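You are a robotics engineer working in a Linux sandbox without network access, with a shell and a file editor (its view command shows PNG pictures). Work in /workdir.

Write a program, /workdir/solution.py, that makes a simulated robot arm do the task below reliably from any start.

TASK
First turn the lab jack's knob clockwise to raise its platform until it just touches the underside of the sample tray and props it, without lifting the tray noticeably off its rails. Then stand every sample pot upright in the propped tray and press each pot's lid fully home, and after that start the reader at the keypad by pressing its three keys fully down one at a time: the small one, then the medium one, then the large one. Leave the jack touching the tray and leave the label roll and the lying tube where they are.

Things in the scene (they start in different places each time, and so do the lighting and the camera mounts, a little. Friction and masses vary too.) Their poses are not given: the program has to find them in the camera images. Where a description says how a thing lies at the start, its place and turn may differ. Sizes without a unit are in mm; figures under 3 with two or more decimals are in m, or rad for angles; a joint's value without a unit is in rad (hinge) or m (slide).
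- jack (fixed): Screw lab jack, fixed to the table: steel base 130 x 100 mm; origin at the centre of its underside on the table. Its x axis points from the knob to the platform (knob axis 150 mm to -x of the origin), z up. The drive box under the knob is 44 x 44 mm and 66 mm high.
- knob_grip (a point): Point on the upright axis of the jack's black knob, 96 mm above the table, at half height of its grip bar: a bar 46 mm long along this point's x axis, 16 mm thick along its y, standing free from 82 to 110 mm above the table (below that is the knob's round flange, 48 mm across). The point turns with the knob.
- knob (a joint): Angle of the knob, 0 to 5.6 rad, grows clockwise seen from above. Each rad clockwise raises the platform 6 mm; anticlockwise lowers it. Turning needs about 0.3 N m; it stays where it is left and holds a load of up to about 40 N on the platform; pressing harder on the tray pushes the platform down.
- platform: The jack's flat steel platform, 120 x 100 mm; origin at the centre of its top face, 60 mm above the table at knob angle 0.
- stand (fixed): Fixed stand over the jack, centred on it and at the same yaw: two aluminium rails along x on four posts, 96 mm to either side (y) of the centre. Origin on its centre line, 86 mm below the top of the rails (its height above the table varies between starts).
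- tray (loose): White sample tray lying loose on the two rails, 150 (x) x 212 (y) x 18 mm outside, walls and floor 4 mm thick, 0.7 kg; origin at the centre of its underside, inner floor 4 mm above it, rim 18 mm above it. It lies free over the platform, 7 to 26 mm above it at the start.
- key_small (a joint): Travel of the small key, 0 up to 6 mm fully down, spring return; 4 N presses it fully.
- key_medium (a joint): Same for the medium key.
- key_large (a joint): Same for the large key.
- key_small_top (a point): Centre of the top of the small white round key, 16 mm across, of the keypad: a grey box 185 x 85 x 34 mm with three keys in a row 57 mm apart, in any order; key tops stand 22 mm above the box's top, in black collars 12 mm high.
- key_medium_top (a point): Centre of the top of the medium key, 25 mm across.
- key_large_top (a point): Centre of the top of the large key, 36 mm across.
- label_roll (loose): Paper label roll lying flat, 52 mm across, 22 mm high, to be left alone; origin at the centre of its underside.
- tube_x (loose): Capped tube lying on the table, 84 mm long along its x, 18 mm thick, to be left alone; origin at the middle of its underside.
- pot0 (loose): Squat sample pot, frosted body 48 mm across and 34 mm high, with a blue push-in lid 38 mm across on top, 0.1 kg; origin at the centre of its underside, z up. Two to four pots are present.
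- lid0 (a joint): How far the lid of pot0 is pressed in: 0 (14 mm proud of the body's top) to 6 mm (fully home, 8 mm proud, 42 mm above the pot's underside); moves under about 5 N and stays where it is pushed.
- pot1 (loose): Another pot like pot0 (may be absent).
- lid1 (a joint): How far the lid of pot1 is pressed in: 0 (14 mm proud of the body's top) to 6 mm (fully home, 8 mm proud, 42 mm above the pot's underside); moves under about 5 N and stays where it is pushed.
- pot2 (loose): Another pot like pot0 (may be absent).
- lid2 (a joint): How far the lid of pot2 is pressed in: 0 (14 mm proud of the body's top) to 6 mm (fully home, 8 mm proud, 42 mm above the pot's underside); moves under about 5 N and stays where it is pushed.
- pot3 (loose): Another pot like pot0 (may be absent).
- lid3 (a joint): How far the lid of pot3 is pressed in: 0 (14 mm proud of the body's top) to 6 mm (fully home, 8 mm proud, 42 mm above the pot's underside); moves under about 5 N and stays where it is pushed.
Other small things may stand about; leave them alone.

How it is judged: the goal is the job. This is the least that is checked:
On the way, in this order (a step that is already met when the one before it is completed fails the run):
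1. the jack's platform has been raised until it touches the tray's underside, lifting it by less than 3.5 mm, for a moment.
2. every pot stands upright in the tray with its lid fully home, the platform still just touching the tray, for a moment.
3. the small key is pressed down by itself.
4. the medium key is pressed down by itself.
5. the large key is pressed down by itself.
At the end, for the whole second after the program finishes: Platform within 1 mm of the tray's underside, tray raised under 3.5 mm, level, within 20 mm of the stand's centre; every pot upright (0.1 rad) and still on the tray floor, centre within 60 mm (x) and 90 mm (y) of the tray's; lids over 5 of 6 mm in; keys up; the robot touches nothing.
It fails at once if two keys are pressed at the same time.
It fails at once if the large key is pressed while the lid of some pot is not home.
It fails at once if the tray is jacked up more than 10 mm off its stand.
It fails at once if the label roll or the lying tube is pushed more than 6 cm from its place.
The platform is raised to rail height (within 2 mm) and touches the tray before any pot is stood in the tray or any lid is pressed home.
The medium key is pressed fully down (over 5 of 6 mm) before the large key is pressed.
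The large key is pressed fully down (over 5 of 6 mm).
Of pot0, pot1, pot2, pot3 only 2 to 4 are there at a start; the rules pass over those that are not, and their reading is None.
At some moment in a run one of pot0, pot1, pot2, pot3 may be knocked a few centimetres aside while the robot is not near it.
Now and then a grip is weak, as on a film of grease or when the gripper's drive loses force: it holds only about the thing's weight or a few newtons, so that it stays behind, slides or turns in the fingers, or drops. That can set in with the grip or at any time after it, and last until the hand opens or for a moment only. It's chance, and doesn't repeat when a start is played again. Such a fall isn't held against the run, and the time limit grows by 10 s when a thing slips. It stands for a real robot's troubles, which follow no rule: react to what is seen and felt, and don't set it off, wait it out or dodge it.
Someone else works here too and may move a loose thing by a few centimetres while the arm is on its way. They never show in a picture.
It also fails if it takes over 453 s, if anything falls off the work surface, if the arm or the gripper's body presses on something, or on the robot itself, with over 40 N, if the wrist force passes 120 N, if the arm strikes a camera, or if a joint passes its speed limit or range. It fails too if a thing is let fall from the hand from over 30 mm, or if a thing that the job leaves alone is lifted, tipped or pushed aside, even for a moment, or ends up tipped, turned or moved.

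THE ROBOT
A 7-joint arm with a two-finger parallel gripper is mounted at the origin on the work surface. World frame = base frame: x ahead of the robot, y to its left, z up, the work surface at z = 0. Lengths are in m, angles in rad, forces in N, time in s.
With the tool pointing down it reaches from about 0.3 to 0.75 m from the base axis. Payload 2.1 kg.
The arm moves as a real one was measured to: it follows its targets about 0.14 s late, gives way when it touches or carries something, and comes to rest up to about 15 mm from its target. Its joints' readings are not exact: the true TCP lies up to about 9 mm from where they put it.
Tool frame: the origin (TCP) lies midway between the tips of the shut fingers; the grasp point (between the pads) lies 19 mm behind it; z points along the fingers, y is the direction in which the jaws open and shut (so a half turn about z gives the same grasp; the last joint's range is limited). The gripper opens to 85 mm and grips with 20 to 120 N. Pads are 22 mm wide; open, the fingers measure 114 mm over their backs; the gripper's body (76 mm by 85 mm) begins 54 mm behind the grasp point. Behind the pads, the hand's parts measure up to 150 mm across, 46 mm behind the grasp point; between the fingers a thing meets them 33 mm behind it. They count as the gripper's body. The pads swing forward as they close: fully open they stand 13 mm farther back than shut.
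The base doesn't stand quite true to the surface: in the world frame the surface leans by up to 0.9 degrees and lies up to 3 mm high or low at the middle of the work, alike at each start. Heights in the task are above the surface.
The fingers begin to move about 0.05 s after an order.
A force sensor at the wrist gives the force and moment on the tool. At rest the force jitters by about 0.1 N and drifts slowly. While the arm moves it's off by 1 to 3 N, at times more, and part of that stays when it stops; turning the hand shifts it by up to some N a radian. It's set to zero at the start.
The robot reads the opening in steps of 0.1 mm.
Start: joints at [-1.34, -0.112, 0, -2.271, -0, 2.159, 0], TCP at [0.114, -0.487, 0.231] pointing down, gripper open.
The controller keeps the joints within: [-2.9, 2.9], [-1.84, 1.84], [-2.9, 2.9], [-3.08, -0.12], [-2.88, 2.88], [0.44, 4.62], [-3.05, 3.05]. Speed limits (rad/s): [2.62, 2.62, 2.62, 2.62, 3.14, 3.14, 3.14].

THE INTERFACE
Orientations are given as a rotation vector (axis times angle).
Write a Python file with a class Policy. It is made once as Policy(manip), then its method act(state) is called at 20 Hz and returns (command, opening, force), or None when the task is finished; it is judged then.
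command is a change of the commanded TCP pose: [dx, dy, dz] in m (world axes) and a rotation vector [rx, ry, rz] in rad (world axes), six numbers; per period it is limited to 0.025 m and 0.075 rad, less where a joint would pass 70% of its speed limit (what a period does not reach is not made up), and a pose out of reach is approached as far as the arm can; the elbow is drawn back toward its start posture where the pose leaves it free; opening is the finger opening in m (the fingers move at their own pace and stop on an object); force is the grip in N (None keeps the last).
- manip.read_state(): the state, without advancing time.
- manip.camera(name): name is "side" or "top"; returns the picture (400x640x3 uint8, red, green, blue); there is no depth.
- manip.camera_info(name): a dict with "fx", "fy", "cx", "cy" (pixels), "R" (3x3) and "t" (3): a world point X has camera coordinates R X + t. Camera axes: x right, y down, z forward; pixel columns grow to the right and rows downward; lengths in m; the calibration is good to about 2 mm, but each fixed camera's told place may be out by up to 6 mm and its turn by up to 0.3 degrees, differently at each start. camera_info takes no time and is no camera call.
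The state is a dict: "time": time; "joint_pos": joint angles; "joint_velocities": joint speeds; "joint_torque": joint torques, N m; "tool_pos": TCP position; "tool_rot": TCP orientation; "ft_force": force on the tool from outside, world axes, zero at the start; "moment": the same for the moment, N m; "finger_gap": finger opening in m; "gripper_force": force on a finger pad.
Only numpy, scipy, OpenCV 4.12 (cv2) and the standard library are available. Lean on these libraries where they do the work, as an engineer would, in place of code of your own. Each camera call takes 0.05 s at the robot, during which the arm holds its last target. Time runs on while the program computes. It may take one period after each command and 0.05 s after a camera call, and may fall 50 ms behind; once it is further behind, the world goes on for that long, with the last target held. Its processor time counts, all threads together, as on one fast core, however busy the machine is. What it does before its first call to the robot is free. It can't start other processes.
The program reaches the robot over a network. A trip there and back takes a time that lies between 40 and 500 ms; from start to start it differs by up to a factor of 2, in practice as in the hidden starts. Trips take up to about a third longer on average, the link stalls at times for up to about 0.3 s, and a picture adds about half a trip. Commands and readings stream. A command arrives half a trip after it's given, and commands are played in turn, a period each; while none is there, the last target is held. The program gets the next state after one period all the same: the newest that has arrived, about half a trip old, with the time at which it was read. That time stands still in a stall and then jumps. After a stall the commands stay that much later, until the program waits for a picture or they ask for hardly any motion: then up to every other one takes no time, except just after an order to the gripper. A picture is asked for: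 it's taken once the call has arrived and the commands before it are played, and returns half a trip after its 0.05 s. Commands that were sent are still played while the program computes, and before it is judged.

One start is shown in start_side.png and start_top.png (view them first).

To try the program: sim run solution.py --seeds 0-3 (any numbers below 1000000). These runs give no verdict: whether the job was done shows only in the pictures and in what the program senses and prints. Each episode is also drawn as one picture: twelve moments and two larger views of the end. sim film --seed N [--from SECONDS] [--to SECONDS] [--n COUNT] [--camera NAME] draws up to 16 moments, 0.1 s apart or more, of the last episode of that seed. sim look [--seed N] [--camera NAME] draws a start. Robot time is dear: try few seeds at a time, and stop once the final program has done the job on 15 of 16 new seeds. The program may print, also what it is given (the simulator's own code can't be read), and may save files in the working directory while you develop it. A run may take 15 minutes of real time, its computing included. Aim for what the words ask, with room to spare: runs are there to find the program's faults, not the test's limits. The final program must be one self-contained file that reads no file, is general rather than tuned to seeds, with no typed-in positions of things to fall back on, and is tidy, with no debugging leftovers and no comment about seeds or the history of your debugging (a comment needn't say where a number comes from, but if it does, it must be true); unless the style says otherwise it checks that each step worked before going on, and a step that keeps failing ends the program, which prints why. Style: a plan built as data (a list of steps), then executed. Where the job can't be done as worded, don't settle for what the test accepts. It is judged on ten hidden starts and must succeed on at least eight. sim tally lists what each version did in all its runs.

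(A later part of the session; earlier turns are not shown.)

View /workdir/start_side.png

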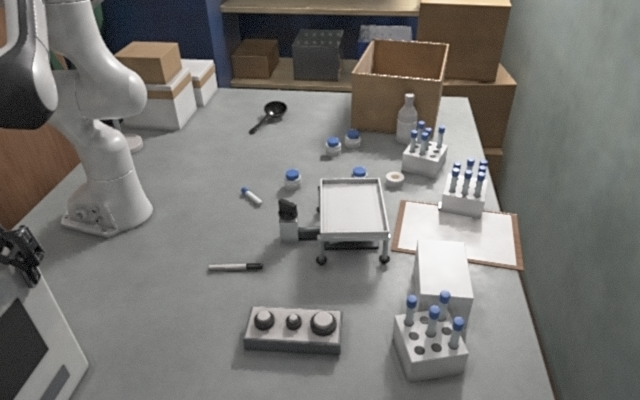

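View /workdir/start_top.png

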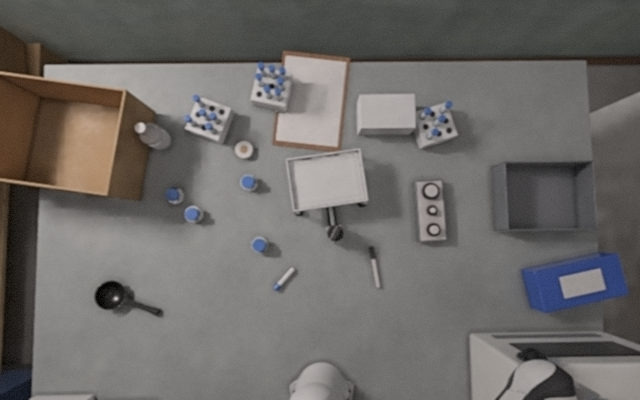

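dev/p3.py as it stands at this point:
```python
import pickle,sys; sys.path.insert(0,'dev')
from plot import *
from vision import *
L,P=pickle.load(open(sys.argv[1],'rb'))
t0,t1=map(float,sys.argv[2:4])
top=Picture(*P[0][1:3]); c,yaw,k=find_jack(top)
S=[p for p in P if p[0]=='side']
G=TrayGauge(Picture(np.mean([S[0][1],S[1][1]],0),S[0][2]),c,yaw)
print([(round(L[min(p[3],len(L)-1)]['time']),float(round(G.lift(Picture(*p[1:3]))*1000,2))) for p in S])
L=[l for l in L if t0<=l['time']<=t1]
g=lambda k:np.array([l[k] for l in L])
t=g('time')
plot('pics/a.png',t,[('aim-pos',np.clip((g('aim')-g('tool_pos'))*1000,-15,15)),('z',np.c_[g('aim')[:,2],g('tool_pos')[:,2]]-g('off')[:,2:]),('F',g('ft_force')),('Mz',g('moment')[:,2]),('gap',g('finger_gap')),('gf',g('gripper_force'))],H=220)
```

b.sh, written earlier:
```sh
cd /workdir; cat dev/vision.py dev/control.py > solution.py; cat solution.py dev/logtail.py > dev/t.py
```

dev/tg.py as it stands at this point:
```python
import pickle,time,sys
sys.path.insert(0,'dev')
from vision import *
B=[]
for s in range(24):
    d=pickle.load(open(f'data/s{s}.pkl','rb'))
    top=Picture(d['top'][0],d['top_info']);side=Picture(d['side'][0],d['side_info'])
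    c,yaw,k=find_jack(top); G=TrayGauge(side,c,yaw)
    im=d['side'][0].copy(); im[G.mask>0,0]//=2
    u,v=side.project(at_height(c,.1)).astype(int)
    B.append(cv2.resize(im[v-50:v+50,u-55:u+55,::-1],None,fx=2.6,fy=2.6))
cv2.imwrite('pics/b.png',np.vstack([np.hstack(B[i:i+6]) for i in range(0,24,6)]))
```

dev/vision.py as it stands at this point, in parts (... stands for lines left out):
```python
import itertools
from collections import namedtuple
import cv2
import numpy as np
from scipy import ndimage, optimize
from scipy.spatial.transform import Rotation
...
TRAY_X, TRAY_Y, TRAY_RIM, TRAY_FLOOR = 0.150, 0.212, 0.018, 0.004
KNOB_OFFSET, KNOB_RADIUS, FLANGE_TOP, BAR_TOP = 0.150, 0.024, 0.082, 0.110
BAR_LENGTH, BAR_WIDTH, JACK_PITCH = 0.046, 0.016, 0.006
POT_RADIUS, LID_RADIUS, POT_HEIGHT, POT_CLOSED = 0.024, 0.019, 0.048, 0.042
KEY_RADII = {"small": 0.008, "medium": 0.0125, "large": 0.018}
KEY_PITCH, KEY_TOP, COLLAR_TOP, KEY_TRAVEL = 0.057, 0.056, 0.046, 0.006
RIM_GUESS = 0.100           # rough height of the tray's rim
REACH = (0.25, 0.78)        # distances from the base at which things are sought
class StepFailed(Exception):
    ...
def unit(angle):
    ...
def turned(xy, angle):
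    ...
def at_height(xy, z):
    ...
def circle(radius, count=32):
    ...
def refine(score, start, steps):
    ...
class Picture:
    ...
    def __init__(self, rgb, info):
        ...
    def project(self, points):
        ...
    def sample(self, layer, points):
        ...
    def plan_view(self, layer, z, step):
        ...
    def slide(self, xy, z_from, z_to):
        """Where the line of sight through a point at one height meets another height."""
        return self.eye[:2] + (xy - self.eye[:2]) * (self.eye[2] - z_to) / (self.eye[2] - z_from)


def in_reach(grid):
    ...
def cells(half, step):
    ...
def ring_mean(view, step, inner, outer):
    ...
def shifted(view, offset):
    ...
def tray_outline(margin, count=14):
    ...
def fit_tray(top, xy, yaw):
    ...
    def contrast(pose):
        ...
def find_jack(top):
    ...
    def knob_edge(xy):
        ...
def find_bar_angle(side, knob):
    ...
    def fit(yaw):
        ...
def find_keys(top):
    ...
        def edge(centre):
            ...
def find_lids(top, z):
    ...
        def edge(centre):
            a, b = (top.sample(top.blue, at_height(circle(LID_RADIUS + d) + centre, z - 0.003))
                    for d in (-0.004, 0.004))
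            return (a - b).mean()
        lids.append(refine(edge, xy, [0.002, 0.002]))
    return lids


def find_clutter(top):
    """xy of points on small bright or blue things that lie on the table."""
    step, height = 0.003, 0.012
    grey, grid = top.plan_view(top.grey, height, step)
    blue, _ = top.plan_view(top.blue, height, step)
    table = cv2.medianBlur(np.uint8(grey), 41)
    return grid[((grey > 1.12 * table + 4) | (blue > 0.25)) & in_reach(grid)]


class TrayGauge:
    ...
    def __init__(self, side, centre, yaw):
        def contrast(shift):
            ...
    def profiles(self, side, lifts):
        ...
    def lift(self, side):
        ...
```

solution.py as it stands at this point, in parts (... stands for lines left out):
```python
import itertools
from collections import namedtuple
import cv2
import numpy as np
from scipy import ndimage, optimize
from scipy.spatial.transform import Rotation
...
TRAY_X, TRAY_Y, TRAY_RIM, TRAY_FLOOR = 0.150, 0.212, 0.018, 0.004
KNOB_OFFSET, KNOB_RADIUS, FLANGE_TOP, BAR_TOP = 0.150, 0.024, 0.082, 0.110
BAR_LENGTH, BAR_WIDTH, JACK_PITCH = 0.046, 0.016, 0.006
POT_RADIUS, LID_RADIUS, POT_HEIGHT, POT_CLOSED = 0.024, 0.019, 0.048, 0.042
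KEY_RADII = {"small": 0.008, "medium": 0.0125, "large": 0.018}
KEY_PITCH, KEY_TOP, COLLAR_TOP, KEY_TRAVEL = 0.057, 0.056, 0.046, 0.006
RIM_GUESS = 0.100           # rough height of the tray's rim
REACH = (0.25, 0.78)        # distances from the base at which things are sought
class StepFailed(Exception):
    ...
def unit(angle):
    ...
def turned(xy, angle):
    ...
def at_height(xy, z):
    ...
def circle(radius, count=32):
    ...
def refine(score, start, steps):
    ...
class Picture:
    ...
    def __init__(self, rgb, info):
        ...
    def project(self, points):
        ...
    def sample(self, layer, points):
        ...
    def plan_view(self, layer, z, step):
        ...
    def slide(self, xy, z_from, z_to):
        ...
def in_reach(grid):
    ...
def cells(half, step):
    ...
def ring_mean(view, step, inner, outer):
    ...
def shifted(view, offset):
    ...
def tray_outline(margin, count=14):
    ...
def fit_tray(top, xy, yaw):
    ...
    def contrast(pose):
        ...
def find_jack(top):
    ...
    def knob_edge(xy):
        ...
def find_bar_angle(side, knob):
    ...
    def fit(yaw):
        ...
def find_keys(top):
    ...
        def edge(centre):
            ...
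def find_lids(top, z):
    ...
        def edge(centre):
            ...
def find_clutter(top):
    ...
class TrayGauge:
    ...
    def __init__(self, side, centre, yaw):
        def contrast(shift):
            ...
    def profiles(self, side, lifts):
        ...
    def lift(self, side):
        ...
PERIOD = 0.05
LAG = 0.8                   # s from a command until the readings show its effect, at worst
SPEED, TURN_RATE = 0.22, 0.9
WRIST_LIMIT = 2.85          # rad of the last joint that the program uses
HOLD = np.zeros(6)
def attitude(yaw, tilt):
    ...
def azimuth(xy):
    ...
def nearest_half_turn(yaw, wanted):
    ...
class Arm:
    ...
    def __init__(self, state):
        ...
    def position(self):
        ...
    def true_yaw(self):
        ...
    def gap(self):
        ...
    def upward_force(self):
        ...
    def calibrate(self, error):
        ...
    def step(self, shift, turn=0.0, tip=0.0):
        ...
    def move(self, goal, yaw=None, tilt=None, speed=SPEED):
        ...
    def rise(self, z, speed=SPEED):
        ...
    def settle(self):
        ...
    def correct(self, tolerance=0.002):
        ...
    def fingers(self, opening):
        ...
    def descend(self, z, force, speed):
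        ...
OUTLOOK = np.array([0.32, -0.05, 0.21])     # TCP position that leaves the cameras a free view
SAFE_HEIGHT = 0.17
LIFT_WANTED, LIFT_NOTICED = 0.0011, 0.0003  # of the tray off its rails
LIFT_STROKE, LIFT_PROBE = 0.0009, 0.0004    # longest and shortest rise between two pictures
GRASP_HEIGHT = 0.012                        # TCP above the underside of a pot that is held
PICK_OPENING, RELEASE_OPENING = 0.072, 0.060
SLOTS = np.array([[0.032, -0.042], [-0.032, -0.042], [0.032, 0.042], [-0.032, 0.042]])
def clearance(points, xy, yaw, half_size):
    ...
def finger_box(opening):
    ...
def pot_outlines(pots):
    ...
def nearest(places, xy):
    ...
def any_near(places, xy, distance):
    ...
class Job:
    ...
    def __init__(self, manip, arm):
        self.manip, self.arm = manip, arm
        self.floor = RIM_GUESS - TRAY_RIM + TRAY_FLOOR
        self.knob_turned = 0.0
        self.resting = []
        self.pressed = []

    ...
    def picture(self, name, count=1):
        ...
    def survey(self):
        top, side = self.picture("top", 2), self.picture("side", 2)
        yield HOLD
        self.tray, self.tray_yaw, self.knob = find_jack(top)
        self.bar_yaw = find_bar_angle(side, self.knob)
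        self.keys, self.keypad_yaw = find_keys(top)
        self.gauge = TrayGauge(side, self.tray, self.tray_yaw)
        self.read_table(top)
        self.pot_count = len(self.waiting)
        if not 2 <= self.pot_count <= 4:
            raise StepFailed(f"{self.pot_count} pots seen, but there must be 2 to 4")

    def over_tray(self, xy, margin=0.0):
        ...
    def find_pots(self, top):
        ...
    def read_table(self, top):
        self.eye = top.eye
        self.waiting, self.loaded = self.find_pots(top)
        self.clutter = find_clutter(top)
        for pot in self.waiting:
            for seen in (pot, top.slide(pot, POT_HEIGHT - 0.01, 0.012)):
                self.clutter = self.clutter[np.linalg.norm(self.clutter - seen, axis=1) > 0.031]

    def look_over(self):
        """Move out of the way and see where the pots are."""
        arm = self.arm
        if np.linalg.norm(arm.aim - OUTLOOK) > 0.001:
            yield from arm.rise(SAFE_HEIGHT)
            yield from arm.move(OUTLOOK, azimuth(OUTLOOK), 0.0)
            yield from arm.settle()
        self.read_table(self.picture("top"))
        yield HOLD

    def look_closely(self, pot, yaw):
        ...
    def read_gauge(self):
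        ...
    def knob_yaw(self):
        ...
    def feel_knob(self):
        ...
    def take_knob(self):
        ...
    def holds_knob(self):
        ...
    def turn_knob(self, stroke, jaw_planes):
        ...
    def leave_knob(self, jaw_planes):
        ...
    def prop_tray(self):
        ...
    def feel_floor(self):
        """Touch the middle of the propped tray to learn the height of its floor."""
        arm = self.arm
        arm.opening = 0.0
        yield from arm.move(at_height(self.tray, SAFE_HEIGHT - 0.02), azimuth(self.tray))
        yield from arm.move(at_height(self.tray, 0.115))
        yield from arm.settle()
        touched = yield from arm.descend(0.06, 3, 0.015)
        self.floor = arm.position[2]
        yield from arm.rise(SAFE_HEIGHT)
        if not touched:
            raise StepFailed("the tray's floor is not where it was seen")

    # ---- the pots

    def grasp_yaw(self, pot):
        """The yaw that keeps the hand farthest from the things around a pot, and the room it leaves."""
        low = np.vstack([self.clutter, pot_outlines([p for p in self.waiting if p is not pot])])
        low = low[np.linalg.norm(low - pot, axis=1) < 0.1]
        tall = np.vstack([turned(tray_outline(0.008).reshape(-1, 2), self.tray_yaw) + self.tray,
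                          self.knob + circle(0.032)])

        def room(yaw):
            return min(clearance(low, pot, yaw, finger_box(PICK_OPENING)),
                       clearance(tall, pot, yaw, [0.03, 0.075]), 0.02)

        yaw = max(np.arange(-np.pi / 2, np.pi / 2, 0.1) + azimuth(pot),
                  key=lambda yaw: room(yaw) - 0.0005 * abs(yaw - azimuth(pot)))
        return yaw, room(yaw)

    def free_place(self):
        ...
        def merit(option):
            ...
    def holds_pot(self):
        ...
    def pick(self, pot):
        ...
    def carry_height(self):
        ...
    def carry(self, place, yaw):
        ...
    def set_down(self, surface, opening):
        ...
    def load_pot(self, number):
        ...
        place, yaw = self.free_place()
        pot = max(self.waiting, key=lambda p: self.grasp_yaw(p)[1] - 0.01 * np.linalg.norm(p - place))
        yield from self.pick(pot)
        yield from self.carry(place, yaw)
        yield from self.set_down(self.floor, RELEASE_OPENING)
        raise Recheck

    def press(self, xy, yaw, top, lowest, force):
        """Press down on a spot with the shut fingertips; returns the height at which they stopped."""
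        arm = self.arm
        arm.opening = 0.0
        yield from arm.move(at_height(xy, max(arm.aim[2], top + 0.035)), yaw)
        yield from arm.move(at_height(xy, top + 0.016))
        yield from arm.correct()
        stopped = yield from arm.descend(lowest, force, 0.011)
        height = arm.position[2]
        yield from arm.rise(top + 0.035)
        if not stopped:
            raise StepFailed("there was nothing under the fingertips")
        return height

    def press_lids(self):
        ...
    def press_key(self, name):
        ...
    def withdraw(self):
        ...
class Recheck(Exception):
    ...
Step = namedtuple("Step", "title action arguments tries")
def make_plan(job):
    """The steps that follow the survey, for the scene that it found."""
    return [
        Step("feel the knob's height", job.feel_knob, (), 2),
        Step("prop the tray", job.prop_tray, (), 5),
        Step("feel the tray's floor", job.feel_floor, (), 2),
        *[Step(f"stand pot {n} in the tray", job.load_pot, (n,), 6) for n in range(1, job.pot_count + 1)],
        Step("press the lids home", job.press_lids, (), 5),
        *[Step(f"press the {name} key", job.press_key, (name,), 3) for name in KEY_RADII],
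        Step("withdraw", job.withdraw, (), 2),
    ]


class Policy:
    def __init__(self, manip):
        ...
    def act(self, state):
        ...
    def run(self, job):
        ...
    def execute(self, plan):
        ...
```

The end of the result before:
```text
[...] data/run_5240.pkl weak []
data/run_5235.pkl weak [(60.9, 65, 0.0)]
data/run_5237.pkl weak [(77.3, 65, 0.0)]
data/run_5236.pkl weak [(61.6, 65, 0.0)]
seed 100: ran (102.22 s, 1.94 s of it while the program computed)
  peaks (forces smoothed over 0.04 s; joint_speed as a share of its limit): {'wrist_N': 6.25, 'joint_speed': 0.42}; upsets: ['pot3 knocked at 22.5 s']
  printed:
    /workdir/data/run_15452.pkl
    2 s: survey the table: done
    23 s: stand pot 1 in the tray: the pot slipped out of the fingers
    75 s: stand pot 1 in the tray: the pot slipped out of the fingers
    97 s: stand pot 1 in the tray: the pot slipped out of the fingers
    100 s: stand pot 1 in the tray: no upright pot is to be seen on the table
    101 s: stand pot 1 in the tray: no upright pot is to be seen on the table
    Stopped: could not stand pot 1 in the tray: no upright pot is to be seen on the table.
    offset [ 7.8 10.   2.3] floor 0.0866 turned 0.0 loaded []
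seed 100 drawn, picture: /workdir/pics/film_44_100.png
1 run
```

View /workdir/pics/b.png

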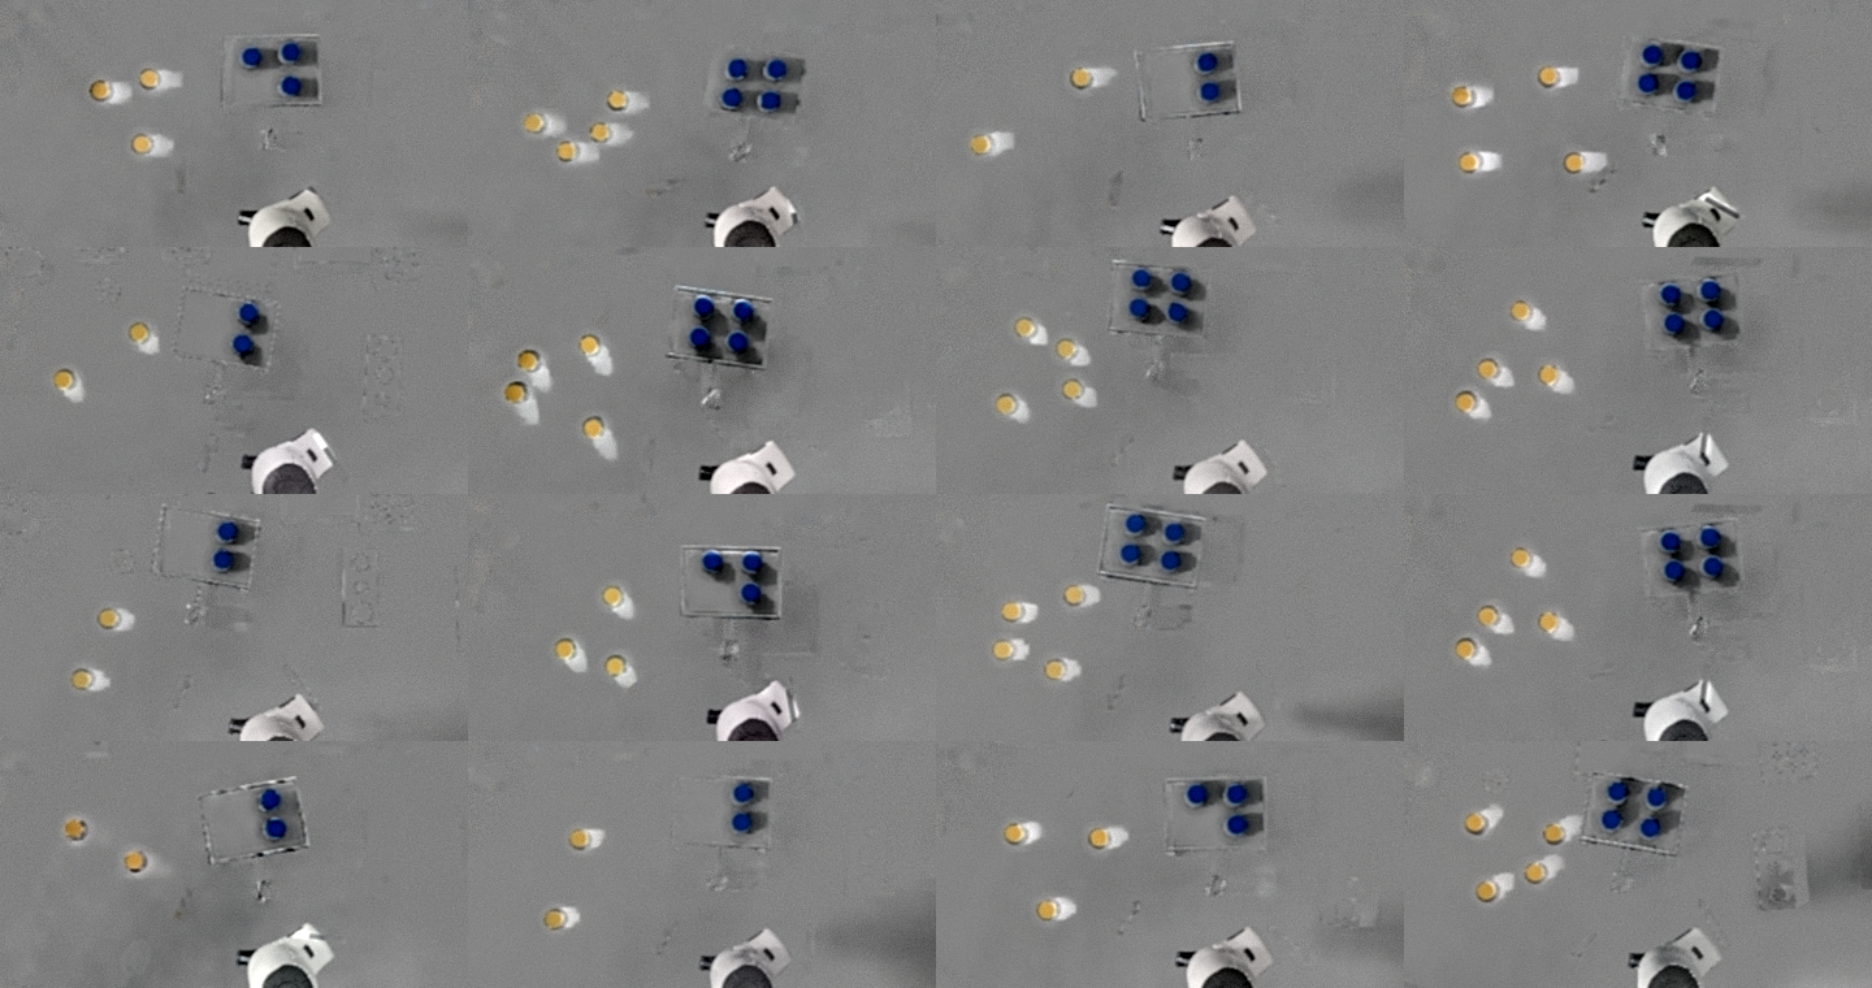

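```bash
cd /workdir; cat > dev/p7.py <<'E'
import pickle,sys,cv2,numpy as np
L,P=pickle.load(open(sys.argv[1],'rb'))
T=[p for p in P if p[0]=='top'][1:]
ims=[cv2.putText(cv2.resize(p[1][120:280,160:390,::-1],None,fx=2,fy=2,interpolation=cv2.INTER_CUBIC),'%.0f'%L[min(p[3],len(L)-1)]['time'],(5,20),0,.7,(0,255,255)) for p in T][:20]
while len(ims)%4: ims.append(ims[0]*0)
cv2.imwrite('pics/b.png',np.vstack([np.hstack(ims[i:i+4]) for i in range(0,len(ims),4)]))
E
python3 dev/p7.py data/run_15452.pkl
```

View /workdir/pics/b.png

View /workdir/pics/film_44_100.png

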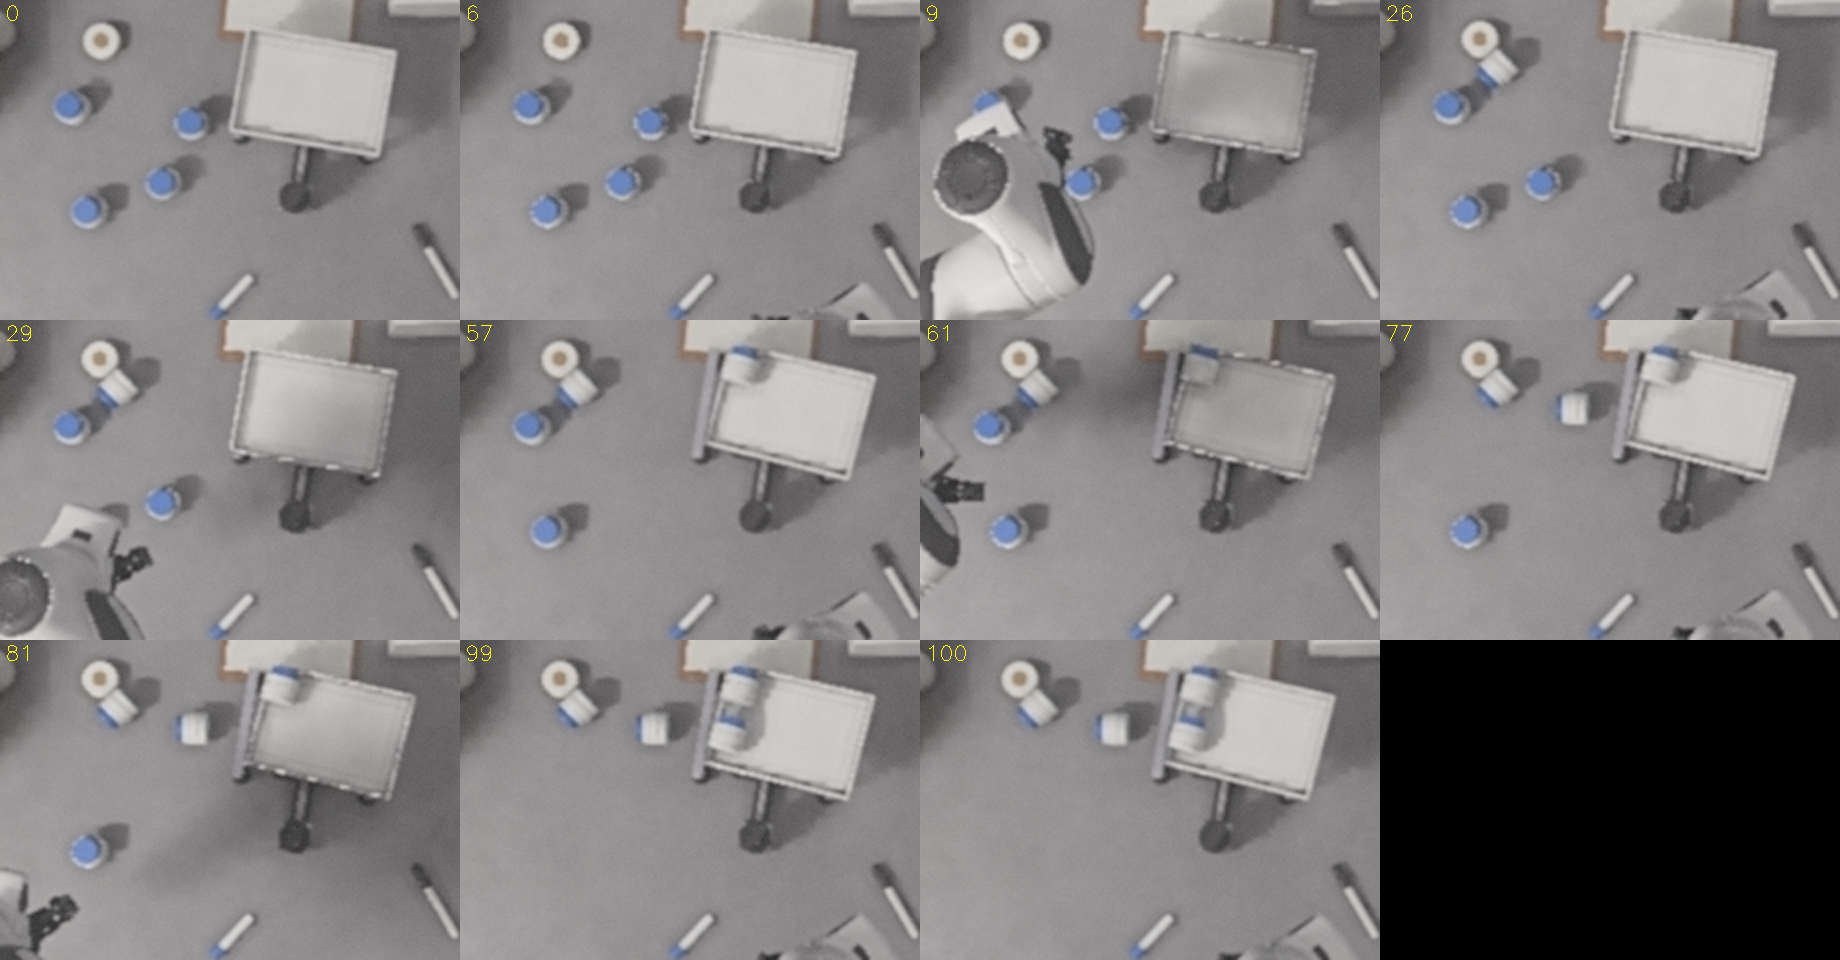

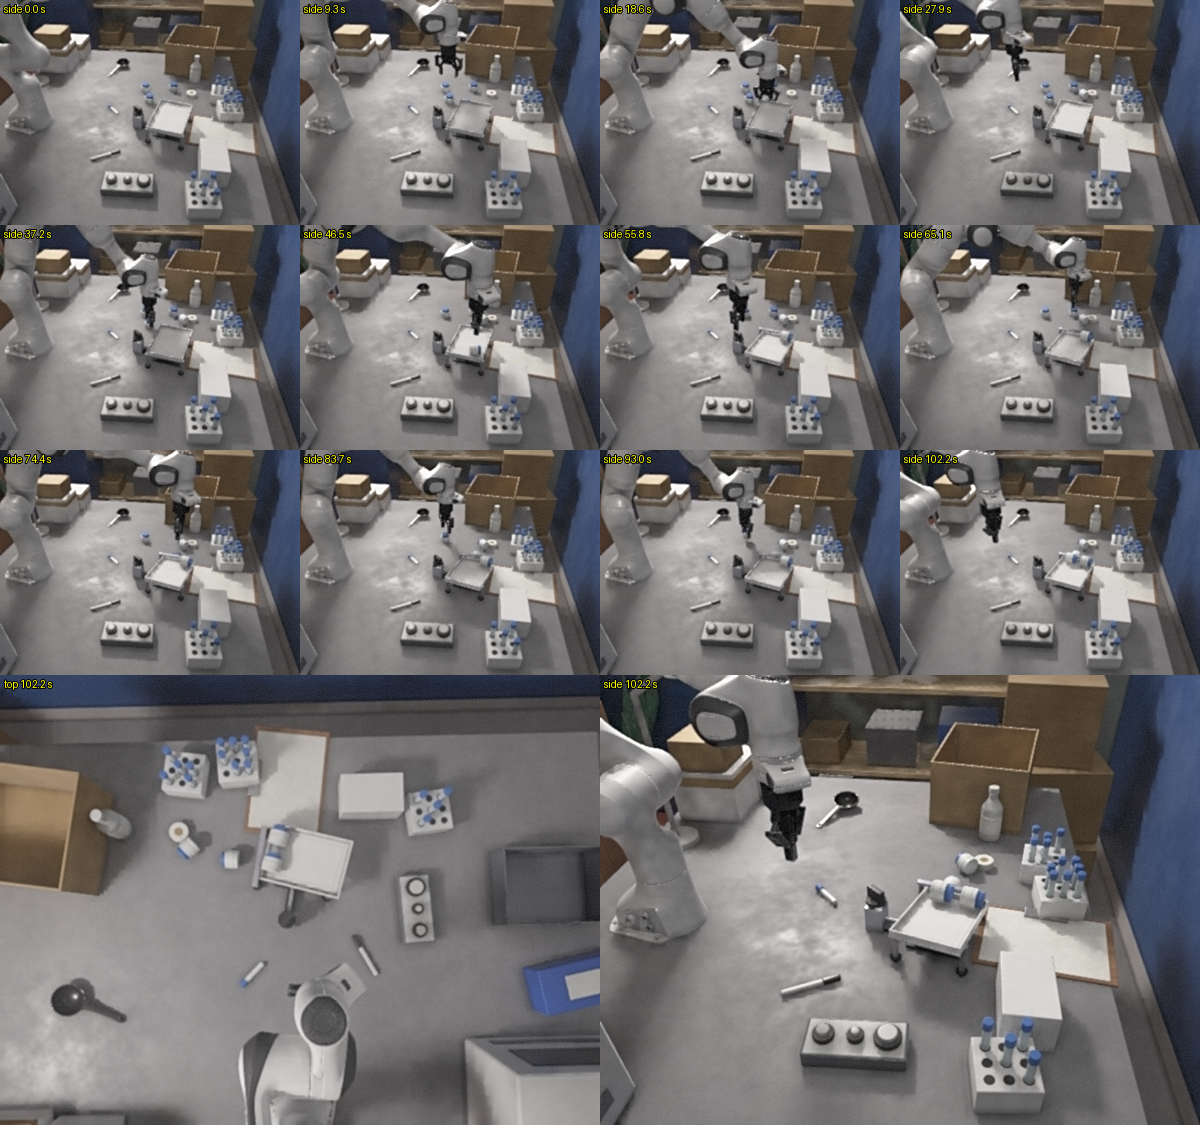

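```bash
cd /workdir; python3 dev/p3.py data/run_15452.pkl 40 58 >/dev/null; sim film --seed 100 --from 42 --to 55 --n 16 --camera side
```

View /workdir/pics/a.png

```text
picture: /workdir/pics/part_1_100.png
```

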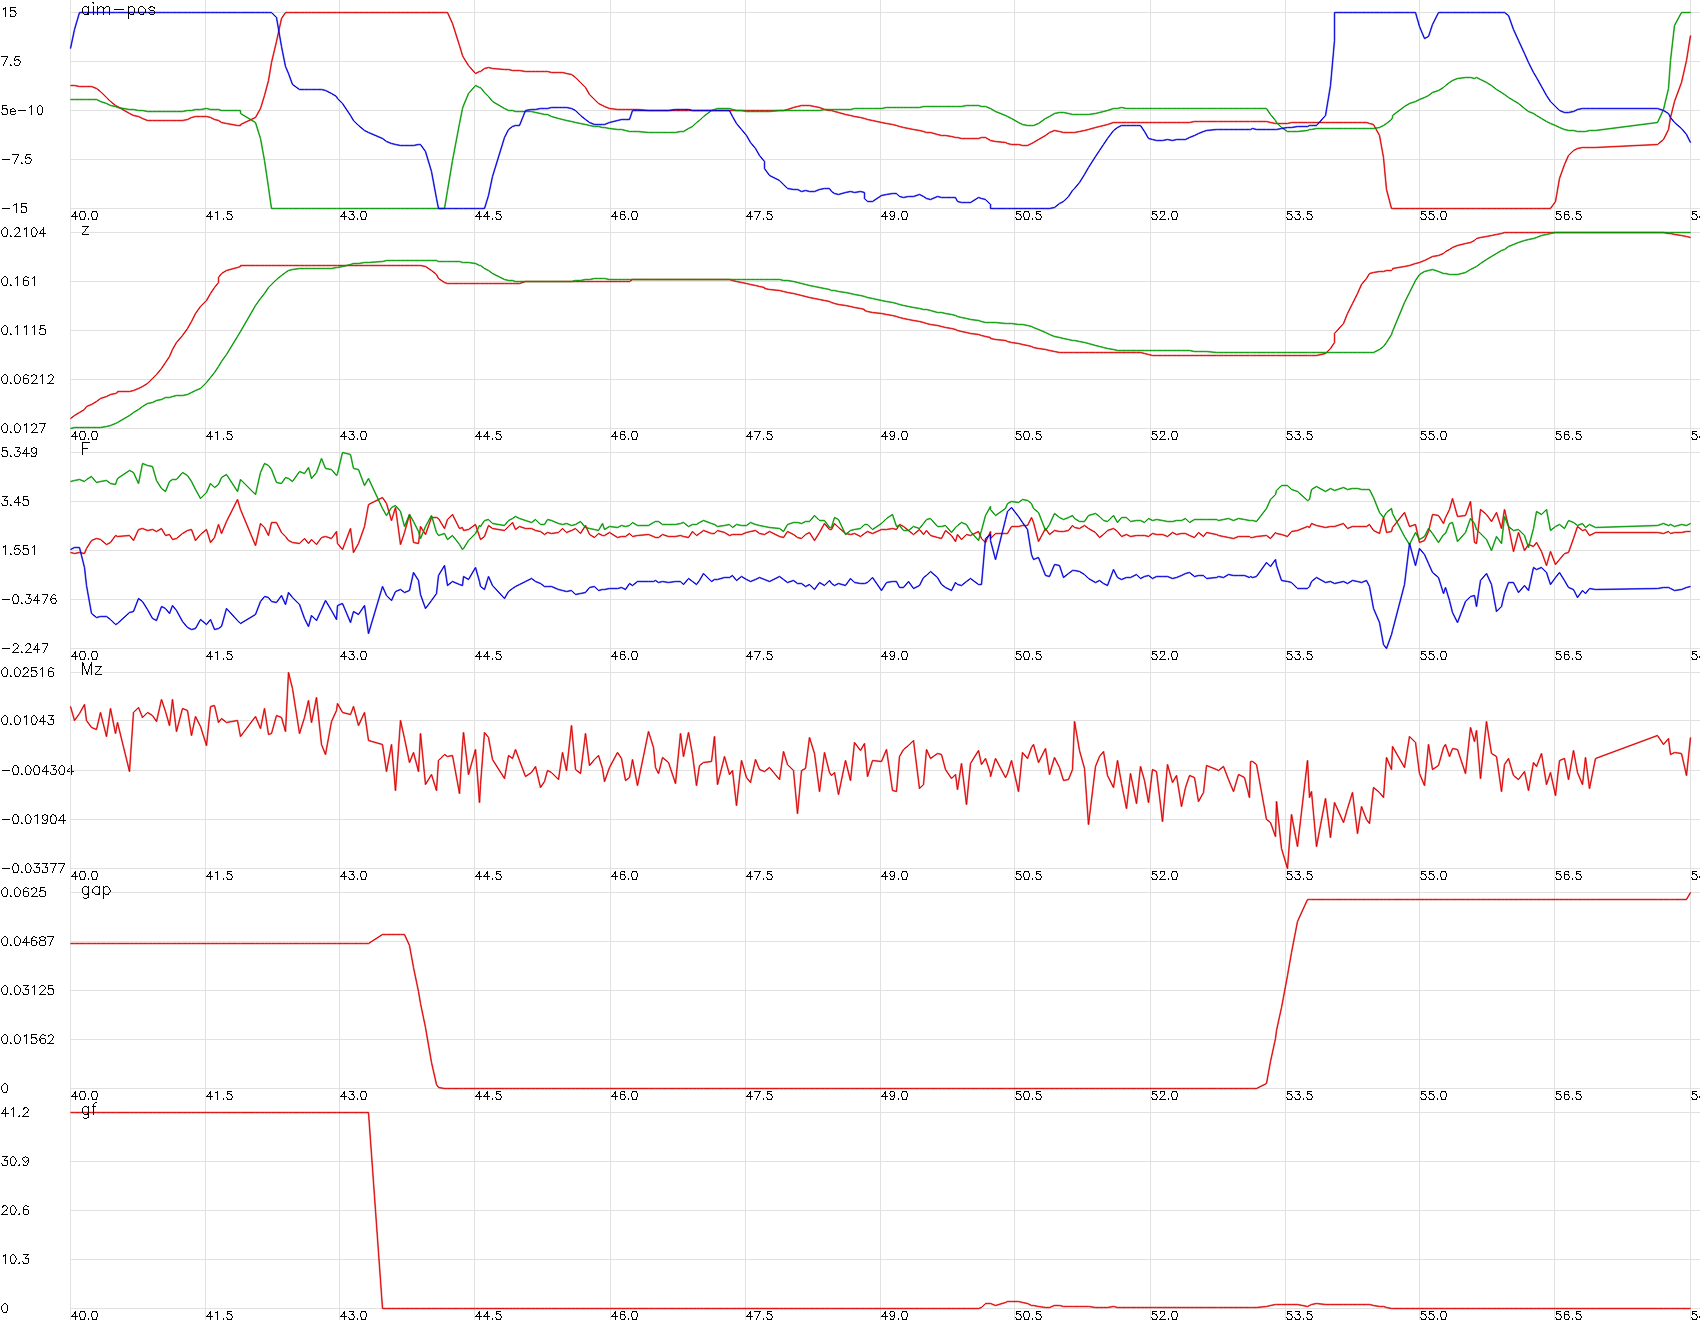

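```bash
cd /workdir; python3 - <<'E'
s=open('/workdir/dev/vision.py').read()
s=s.replace('''def find_clutter(top):''','''def find_fallen_pot(top, first, upright, surface_under):
    """Middle of the body and direction of the lid of a pot on its side, or None.

    It shows as a blue strip that the first picture lacks, with the outline of the body beside it.
    """
    fresh = (top.blue > 0.2) & ~ndimage.binary_dilation(first.blue > 0.15, iterations=2)
    step = 0.002
    view, grid = top.plan_view(np.float32(fresh), POT_HEIGHT, step)
    strips = (view > 0.5) & in_reach(grid)
    for lid in upright:
        strips &= np.linalg.norm(grid - lid, axis=-1) > 0.029
    labels, count = ndimage.label(strips)
    strip = max((grid[labels == k + 1] for k in range(count)), key=len, default=[])
    if len(strip) * step ** 2 < 1e-4:
        return None
    surface = surface_under(strip.mean(0))
    lid = top.slide(strip.mean(0), POT_HEIGHT, surface + POT_RADIUS + 0.01)
    axis = np.linalg.eigh(np.cov(strip.T))[1][:, 0]
    edges = np.hypot(cv2.Scharr(top.log, -1, 1, 0), cv2.Scharr(top.log, -1, 0, 1)) / 32
    along = np.linspace(-1, 1, 9)
    outline = np.vstack([np.c_[along * 0.014, np.full(9, POT_RADIUS)],
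                         np.c_[along * 0.014, np.full(9, -POT_RADIUS)],
                         np.c_[np.full(9, -0.017), along * 0.02]])

    def fit(pose):
        points = at_height(turned(outline, pose[2]) + pose[:2], surface + POT_RADIUS)
        return np.minimum(top.sample(edges, points), 0.1).mean()

    poses = [np.r_[lid - 0.023 * unit(yaw) + nudge, yaw] for nudge in cells(0.003, 0.003).reshape(-1, 2)
             for turn in (0, np.pi) for yaw in np.arctan2(axis[1], axis[0]) + turn + np.array([-0.1, 0, 0.1])]
    best = max(poses, key=fit)
    return best[:2], best[2], surface


def find_clutter(top):''')
s=s.replace('"""Middle of the body and direction of the lid of a pot on its side, or None.','"""Middle of the body, direction of the lid and height of the surface of a pot on its side, or None.')
open('/workdir/dev/vision.py','w').write(s)

s=open('/workdir/dev/control.py').read()
s=s.replace('''        self.read_table(top)
        self.pot_count''','''        self.first_top = top
        self.read_table(top)
        self.pot_count''')
s=s.replace("        self.eye = top.eye\n","        self.top = top\n").replace("self.eye[:2]","self.top.eye[:2]")
a=s.index("    def pick("); b=s.index("    def press(self")
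s=s[:a]+'''    def while_holding(self, motion):
        """Run a motion, but break it off if the pot leaves the fingers."""
        for command in motion:
            yield command
            self.grip_sound = self.grip_sound and self.holds_pot()
            if self.arm.opening == 0 and self.arm.gap < LID_RADIUS:
                raise StepFailed("the pot slipped out of the fingers")

    @property
    def carry_height(self):
        return self.floor + POT_HEIGHT + GRASP_HEIGHT + 0.03

    def pick(self, pot, yaw, surface, grasp_height):
        """Take a pot and lift it to the carrying height; put it back if the grip is not sound."""
        arm = self.arm
        arm.opening, arm.grip = PICK_OPENING, 40.0
        yield from arm.move(at_height(pot, max(arm.aim[2] - 0.02, surface + 0.08)), yaw)
        yield from arm.move(at_height(pot, surface + POT_HEIGHT + 0.016))
        yield from arm.correct()
        if (yield from arm.descend(surface + grasp_height, 4, 0.025)):
            raise StepFailed("the fingers met something on their way down")
        yield from arm.fingers(0.0)
        for command in itertools.chain(arm.rise(surface + 0.05, 0.04), arm.rise(self.carry_height, 0.1)):
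            self.grip_sound = self.holds_pot()
            reason = f"poor grip ({arm.gap * 1000:.0f} mm, {arm.state['gripper_force']:.0f} N)"
            yield command
            if not self.grip_sound:
                yield from arm.settle()
                yield from self.while_holding(self.set_down(surface, PICK_OPENING))
                raise StepFailed(reason)

    def carry(self, place, yaw):
        """Bring the pot to just above its place, leaving more room under it if it may have slid."""
        arm = self.arm
        yield from arm.move(at_height(place, self.carry_height), yaw, speed=0.16)
        room = 0.04 if self.grip_sound else 0.06
        yield from arm.move(at_height(place, self.floor + GRASP_HEIGHT + room))
        yield from arm.correct(0.003)

    def set_down(self, surface, opening):
        """Lower the pot until it meets the surface, and let go."""
        arm = self.arm
        if (yield from arm.descend(surface + 0.002, 3, 0.02)):
            yield from arm.rise(arm.position[2] - 0.004)
        yield from arm.fingers(opening)

    def fallen_pot(self):
        """A pot on its side, if fewer pots are seen standing than there were at first."""
        if len(self.waiting) + len(self.loaded) >= self.pot_count:
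            return None
        top = self.top

        def surface_under(seen):
            return self.floor * self.over_tray(top.slide(seen, POT_HEIGHT, RIM_GUESS + 0.02), 0.005)

        return find_fallen_pot(top, self.first_top, find_lids(top, POT_HEIGHT), surface_under)

    def stand_up(self, pot, lid_yaw, surface):
        """Take a fallen pot to a clear spot and set it on its base's edge, so that it drops upright."""
        arm = self.arm
        things = np.vstack([self.clutter, pot_outlines(self.waiting), self.jack_outline()])
        things = things[np.linalg.norm(things - pot, axis=1) > 0.035]
        side = 1 if azimuth(pot) > azimuth(self.tray) or surface else -1

        def room(spot):
            yaw = azimuth(spot) - side * np.pi / 2
            return min(clearance(things, spot - 0.04 * unit(yaw), yaw, [0.1, 0.07]), 0.05)

        spots = [distance * unit(azimuth(self.tray) + side * turn)
                 for distance in (0.42, 0.46, 0.5) for turn in np.arange(0.4, 1.1, 0.05)]
        spot = max(spots, key=lambda spot: room(spot) - 0.03 * np.linalg.norm(spot - pot))
        wrist = np.clip(azimuth(unit(lid_yaw - azimuth(pot))), -WRIST_LIMIT, WRIST_LIMIT)
        yield from self.pick(pot, azimuth(pot) + wrist, surface, POT_RADIUS - 0.009)
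        try:
            yield from self.while_holding(itertools.chain(
                arm.move(at_height(spot, self.carry_height), azimuth(spot) - side * np.pi / 2),
                arm.move(at_height(spot, 0.1), tilt=-RIGHTING_TILT),
                arm.move(at_height(spot, 0.06)),
                arm.correct(0.005),
                self.set_down(0.01, 0.085)))
        finally:
            yield from arm.rise(0.12, 0.1)
            yield from arm.move([*arm.aim[:2], SAFE_HEIGHT], tilt=0.0)

    def load_pots(self, count):
        """Stand one more pot in the tray, unless so many are seen standing there."""
        yield from self.look_over()
        if len(self.loaded) >= count:
            return
        if fallen := self.fallen_pot():
            yield from self.stand_up(*fallen)
            raise Recheck
        if not self.waiting:
            raise StepFailed("a pot is missing: it is not seen standing or lying anywhere")
        place, yaw = self.free_place()
        pot = max(self.waiting, key=lambda p: self.grasp_yaw(p)[1] - 0.01 * np.linalg.norm(p - place))
        self.arm.opening = PICK_OPENING
        pot = yield from self.look_closely(pot, self.grasp_yaw(pot)[0])
        yield from self.pick(pot, self.grasp_yaw(pot)[0], 0.0, GRASP_HEIGHT)
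        yield from self.while_holding(self.carry(place, yaw))
        yield from self.while_holding(self.set_down(self.floor, RELEASE_OPENING))
        raise Recheck

'''+s[b:]
s=s.replace('''        tall = np.vstack([turned(tray_outline(0.008).reshape(-1, 2), self.tray_yaw) + self.tray,
                          self.knob + circle(0.032)])
''','''        tall = self.jack_outline()
''').replace('''    def grasp_yaw(''','''    def jack_outline(self):
        return np.vstack([turned(tray_outline(0.008).reshape(-1, 2), self.tray_yaw) + self.tray,
                          self.knob + circle(0.032)])

    def grasp_yaw(''')
s=s.replace("job.load_pot, (n,), 6","job.load_pots, (n,), 7")
s=s.replace("SLOTS =","RIGHTING_TILT = 1.0                         # rad; leaves a fallen pot well short of its tipping point\nSLOTS =")
s=s.replace("        self.pressed = []\n","        self.grip_sound = True\n        self.pressed = []\n",1)
s=s.replace('''        try:
            yield from self.while_holding(itertools.chain(
                arm.move(at_height(spot, self.carry_height), azimuth(spot) - side * np.pi / 2),
                arm.move(at_height(spot, 0.1), tilt=-RIGHTING_TILT),
                arm.move(at_height(spot, 0.06)),
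                arm.correct(0.005),
                self.set_down(0.01, 0.085)))
        finally:
            yield from arm.rise(0.12, 0.1)
            yield from arm.move([*arm.aim[:2], SAFE_HEIGHT], tilt=0.0)
''','''        yield from self.while_holding(itertools.chain(
            arm.move(at_height(spot, self.carry_height), azimuth(spot) - side * np.pi / 2),
            arm.move(at_height(spot, 0.1), tilt=-RIGHTING_TILT),
            arm.move(at_height(spot, 0.06)),
            arm.correct(0.005),
            self.set_down(0.01, 0.085)))
''')
s=s.replace('''            yield from arm.rise(SAFE_HEIGHT)
            yield from arm.move(OUTLOOK, azimuth(OUTLOOK), 0.0)
''','''            yield from arm.rise(SAFE_HEIGHT)
            if arm.tilt:
                yield from arm.move(arm.aim, tilt=0.0)
            yield from arm.move(OUTLOOK, azimuth(OUTLOOK))
''')
open('/workdir/dev/control.py','w').write(s)
E
sh dev/b.sh; cat > dev/p8.py <<'E'
import pickle,sys; sys.path.insert(0,'.')
from solution import *
L,P=pickle.load(open(sys.argv[1],'rb'))
T=[Picture(*p[1:3]) for p in P if p[0]=='top']
c,yaw,k=find_jack(T[0]); ims=[]
for i,j in((0,4),(4,6),(6,8),(8,10)):
    top=T[j]
    r=find_fallen_pot(top,T[i],find_lids(top,.048),lambda s:.086*(np.linalg.norm(s-c)<.125))
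    print(r)
    im=cv2.resize(top.rgb[...,::-1].astype(np.uint8),None,fx=4,fy=4,interpolation=cv2.INTER_CUBIC)
    if r:
        a,b=[tuple(((top.project(at_height(r[0]+d*unit(r[1]),r[2]+.024))+.5)*4).astype(int)) for d in(0,.04)]
        cv2.arrowedLine(im,a,b,(0,0,255),1)
    ims.append(im[500:850,720:1300])
cv2.imwrite('pics/b.png',np.vstack([np.hstack(ims[:2]),np.hstack(ims[2:])]))
E
python3 dev/p8.py data/run_15452.pkl
```

View /workdir/pics/b.png

```text
(array([0.67692333, 0.28274427]), np.float64(2.402844632815204), np.float64(0.0))
(array([0.68277514, 0.03385998]), np.float64(6.131438118068701), np.float64(0.086))
None
(array([0.615602  , 0.05344105]), np.float64(6.09477715731144), np.float64(0.086))
```

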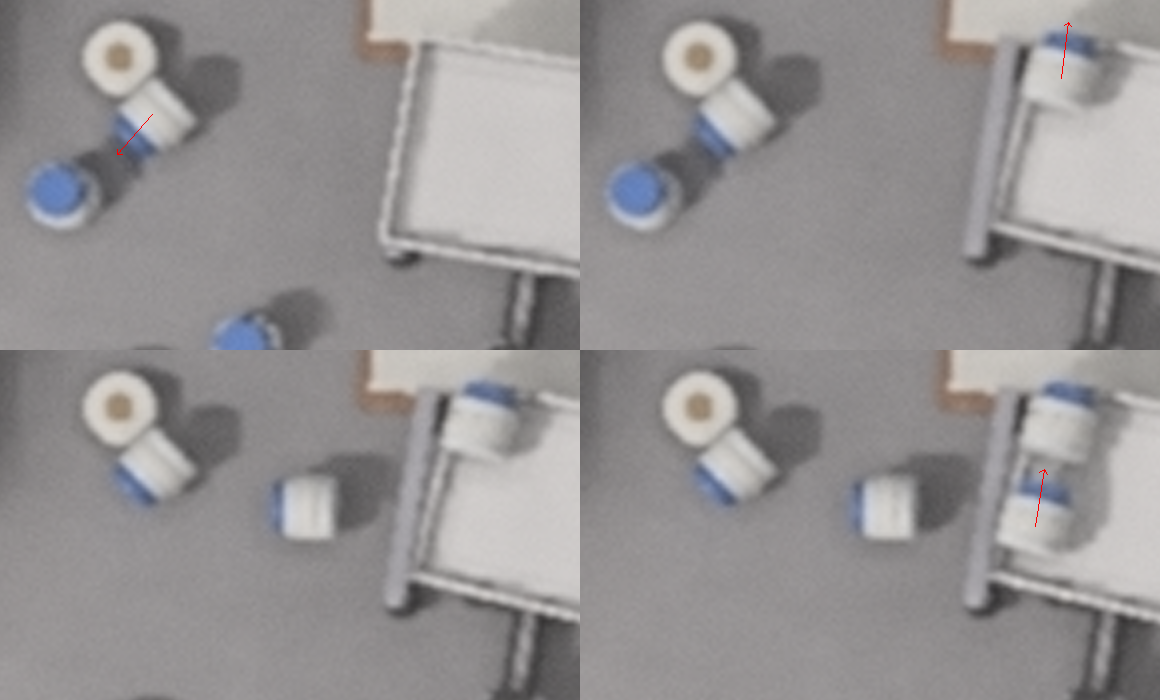

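```bash
cd /workdir; python3 - <<'E'
s=open('/workdir/dev/vision.py').read()
s=s.replace('''    fresh = (top.blue > 0.2) & ~ndimage.binary_dilation(first.blue > 0.15, iterations=2)
    step = 0.002
    view, grid = top.plan_view(np.float32(fresh), POT_HEIGHT, step)
    strips = (view > 0.5) & in_reach(grid)
    for lid in upright:
        strips &= np.linalg.norm(grid - lid, axis=-1) > 0.029
    labels, count = ndimage.label(strips)
''','''    step = 0.002

    def other_blue(picture, threshold):
        view, grid = picture.plan_view(picture.blue, POT_HEIGHT, step)
        mask = view > np.median(view) + threshold
        for lid in find_lids(picture, POT_HEIGHT):
            mask &= np.linalg.norm(grid - lid, axis=-1) > 0.031
        return mask, grid

    (now, grid), (before, _) = other_blue(top, 0.13), other_blue(first, 0.1)
    labels, count = ndimage.label(now & ~ndimage.binary_dilation(before, iterations=3) & in_reach(grid))
''').replace("(top, first, upright, surface_under)","(top, first, surface_under)")
open('/workdir/dev/vision.py','w').write(s)
s=open('/workdir/dev/control.py').read()
s=s.replace("find_lids(top, POT_HEIGHT), surface_under","surface_under")
open('/workdir/dev/control.py','w').write(s)
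E
sh dev/b.sh; sed -i 's/find_lids(top,.048),//' dev/p8.py; python3 dev/p8.py data/run_15452.pkl
cat > dev/p9.py <<'E'
import pickle,sys; sys.path.insert(0,'.')
from solution import *
for fn in sys.argv[1:]:
  L,P=pickle.load(open(fn,'rb'))
  T=[Picture(*p[1:3]) for p in P if p[0]=='top']
  print(fn,[find_fallen_pot(t,T[0],lambda s:0) is not None for t in (T[2],T[-1])])
E
python3 dev/p9.py data/run_*.pkl | grep -c True
cat > dev/inject.py <<'E'

_carry=Job.carry
def carry(self,place,yaw):
    self.n=getattr(self,'n',0)+1
    at={1:10,3:27}.get(self.n,10**6)
    for i,c in enumerate(_carry(self,place,yaw)):
        if i==at: self.arm.opening=0.049
        if i==at+8: self.arm.opening=0
        yield c
Job.carry=carry
_su=Job.stand_up
def su(self,*a):
    print('stand_up',self.arm.state['time'],a); yield from _su(self,*a)
Job.stand_up=su
_mp=make_plan
def make_plan(job): return _mp(job)[:5]
E
cat solution.py dev/inject.py dev/logtail.py > dev/i.py; sim run dev/i.py --seeds 102-103
```

```text
(array([0.67709756, 0.2829588 ]), np.float64(2.3881589868375537), np.float64(0.0))
(array([0.68280836, 0.0341355 ]), np.float64(6.124394012345451), np.float64(0.086))
(array([0.64031813, 0.1662866 ]), np.float64(1.526534409343741), np.float64(0.0))
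(array([0.61615497, 0.05500208]), np.float64(6.0171418356412065), np.float64(0.086))
1
seed 102: ran (217.54 s, 2.58 s of it while the program computed)
  peaks (forces smoothed over 0.04 s; joint_speed as a share of its limit): {'wrist_N': 12.58, 'joint_speed': 0.48}; upsets: ['pot3 knocked at 11.6 s', 'pot2 was moved 26 mm at 71.9 s']
  printed:
    /workdir/data/run_17777.pkl
    2 s: survey the table: done
    12 s: feel the knob's height: done
    61 s: prop the tray: done
    67 s: feel the tray's floor: done
    86 s: stand pot 1 in the tray: the pot slipped out of the fingers
    116 s: stand pot 1 in the tray: done
    132 s: stand pot 2 in the tray: the pot slipped out of the fingers
    stand_up 135.9333 (array([0.49020101, 0.16781808]), np.float64(2.723344049686941), np.float64(0.0))
    150 s: stand pot 2 in the tray: poor grip (47 mm, 4 N)
    stand_up 155.5 (array([0.49007021, 0.1677756 ]), np.float64(2.8254441895942706), np.float64(0.0))
    216 s: stand pot 2 in the tray: done
    Done.
    offset [ 0.4 -2.   2.2] floor 0.0891 turned 3.61 loaded [[-28.0, -42.0], [35.0, -43.0]]
seed 103: ran (188.61 s, 2.64 s of it while the program computed)
  peaks (forces smoothed over 0.04 s; joint_speed as a share of its limit): {'wrist_N': 17.13, 'joint_speed': 0.58}; upsets: ['pot1 knocked at 25.0 s', 'pot0 was moved 18 mm at 61.4 s']
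  printed:
    /workdir/data/run_17778.pkl
    2 s: survey the table: done
    12 s: feel the knob's height: done
    48 s: prop the tray: done
    57 s: feel the tray's floor: done
    74 s: stand pot 1 in the tray: poor grip (47 mm, 17 N)
    92 s: stand pot 1 in the tray: the pot slipped out of the fingers
    119 s: stand pot 1 in the tray: done
    138 s: stand pot 2 in the tray: poor grip (47 mm, 9 N)
    159 s: stand pot 2 in the tray: the pot slipped out of the fingers
    187 s: stand pot 2 in the tray: done
    Done.
    offset [ 5.6 -9.1  2.4] floor 0.081 turned 2.57 loaded [[-36.0, -42.0], [36.0, -43.0]]
seed 102 drawn, picture: /workdir/pics/film_46_102.png
seed 103 drawn, picture: /workdir/pics/film_46_103.png
2 run
```

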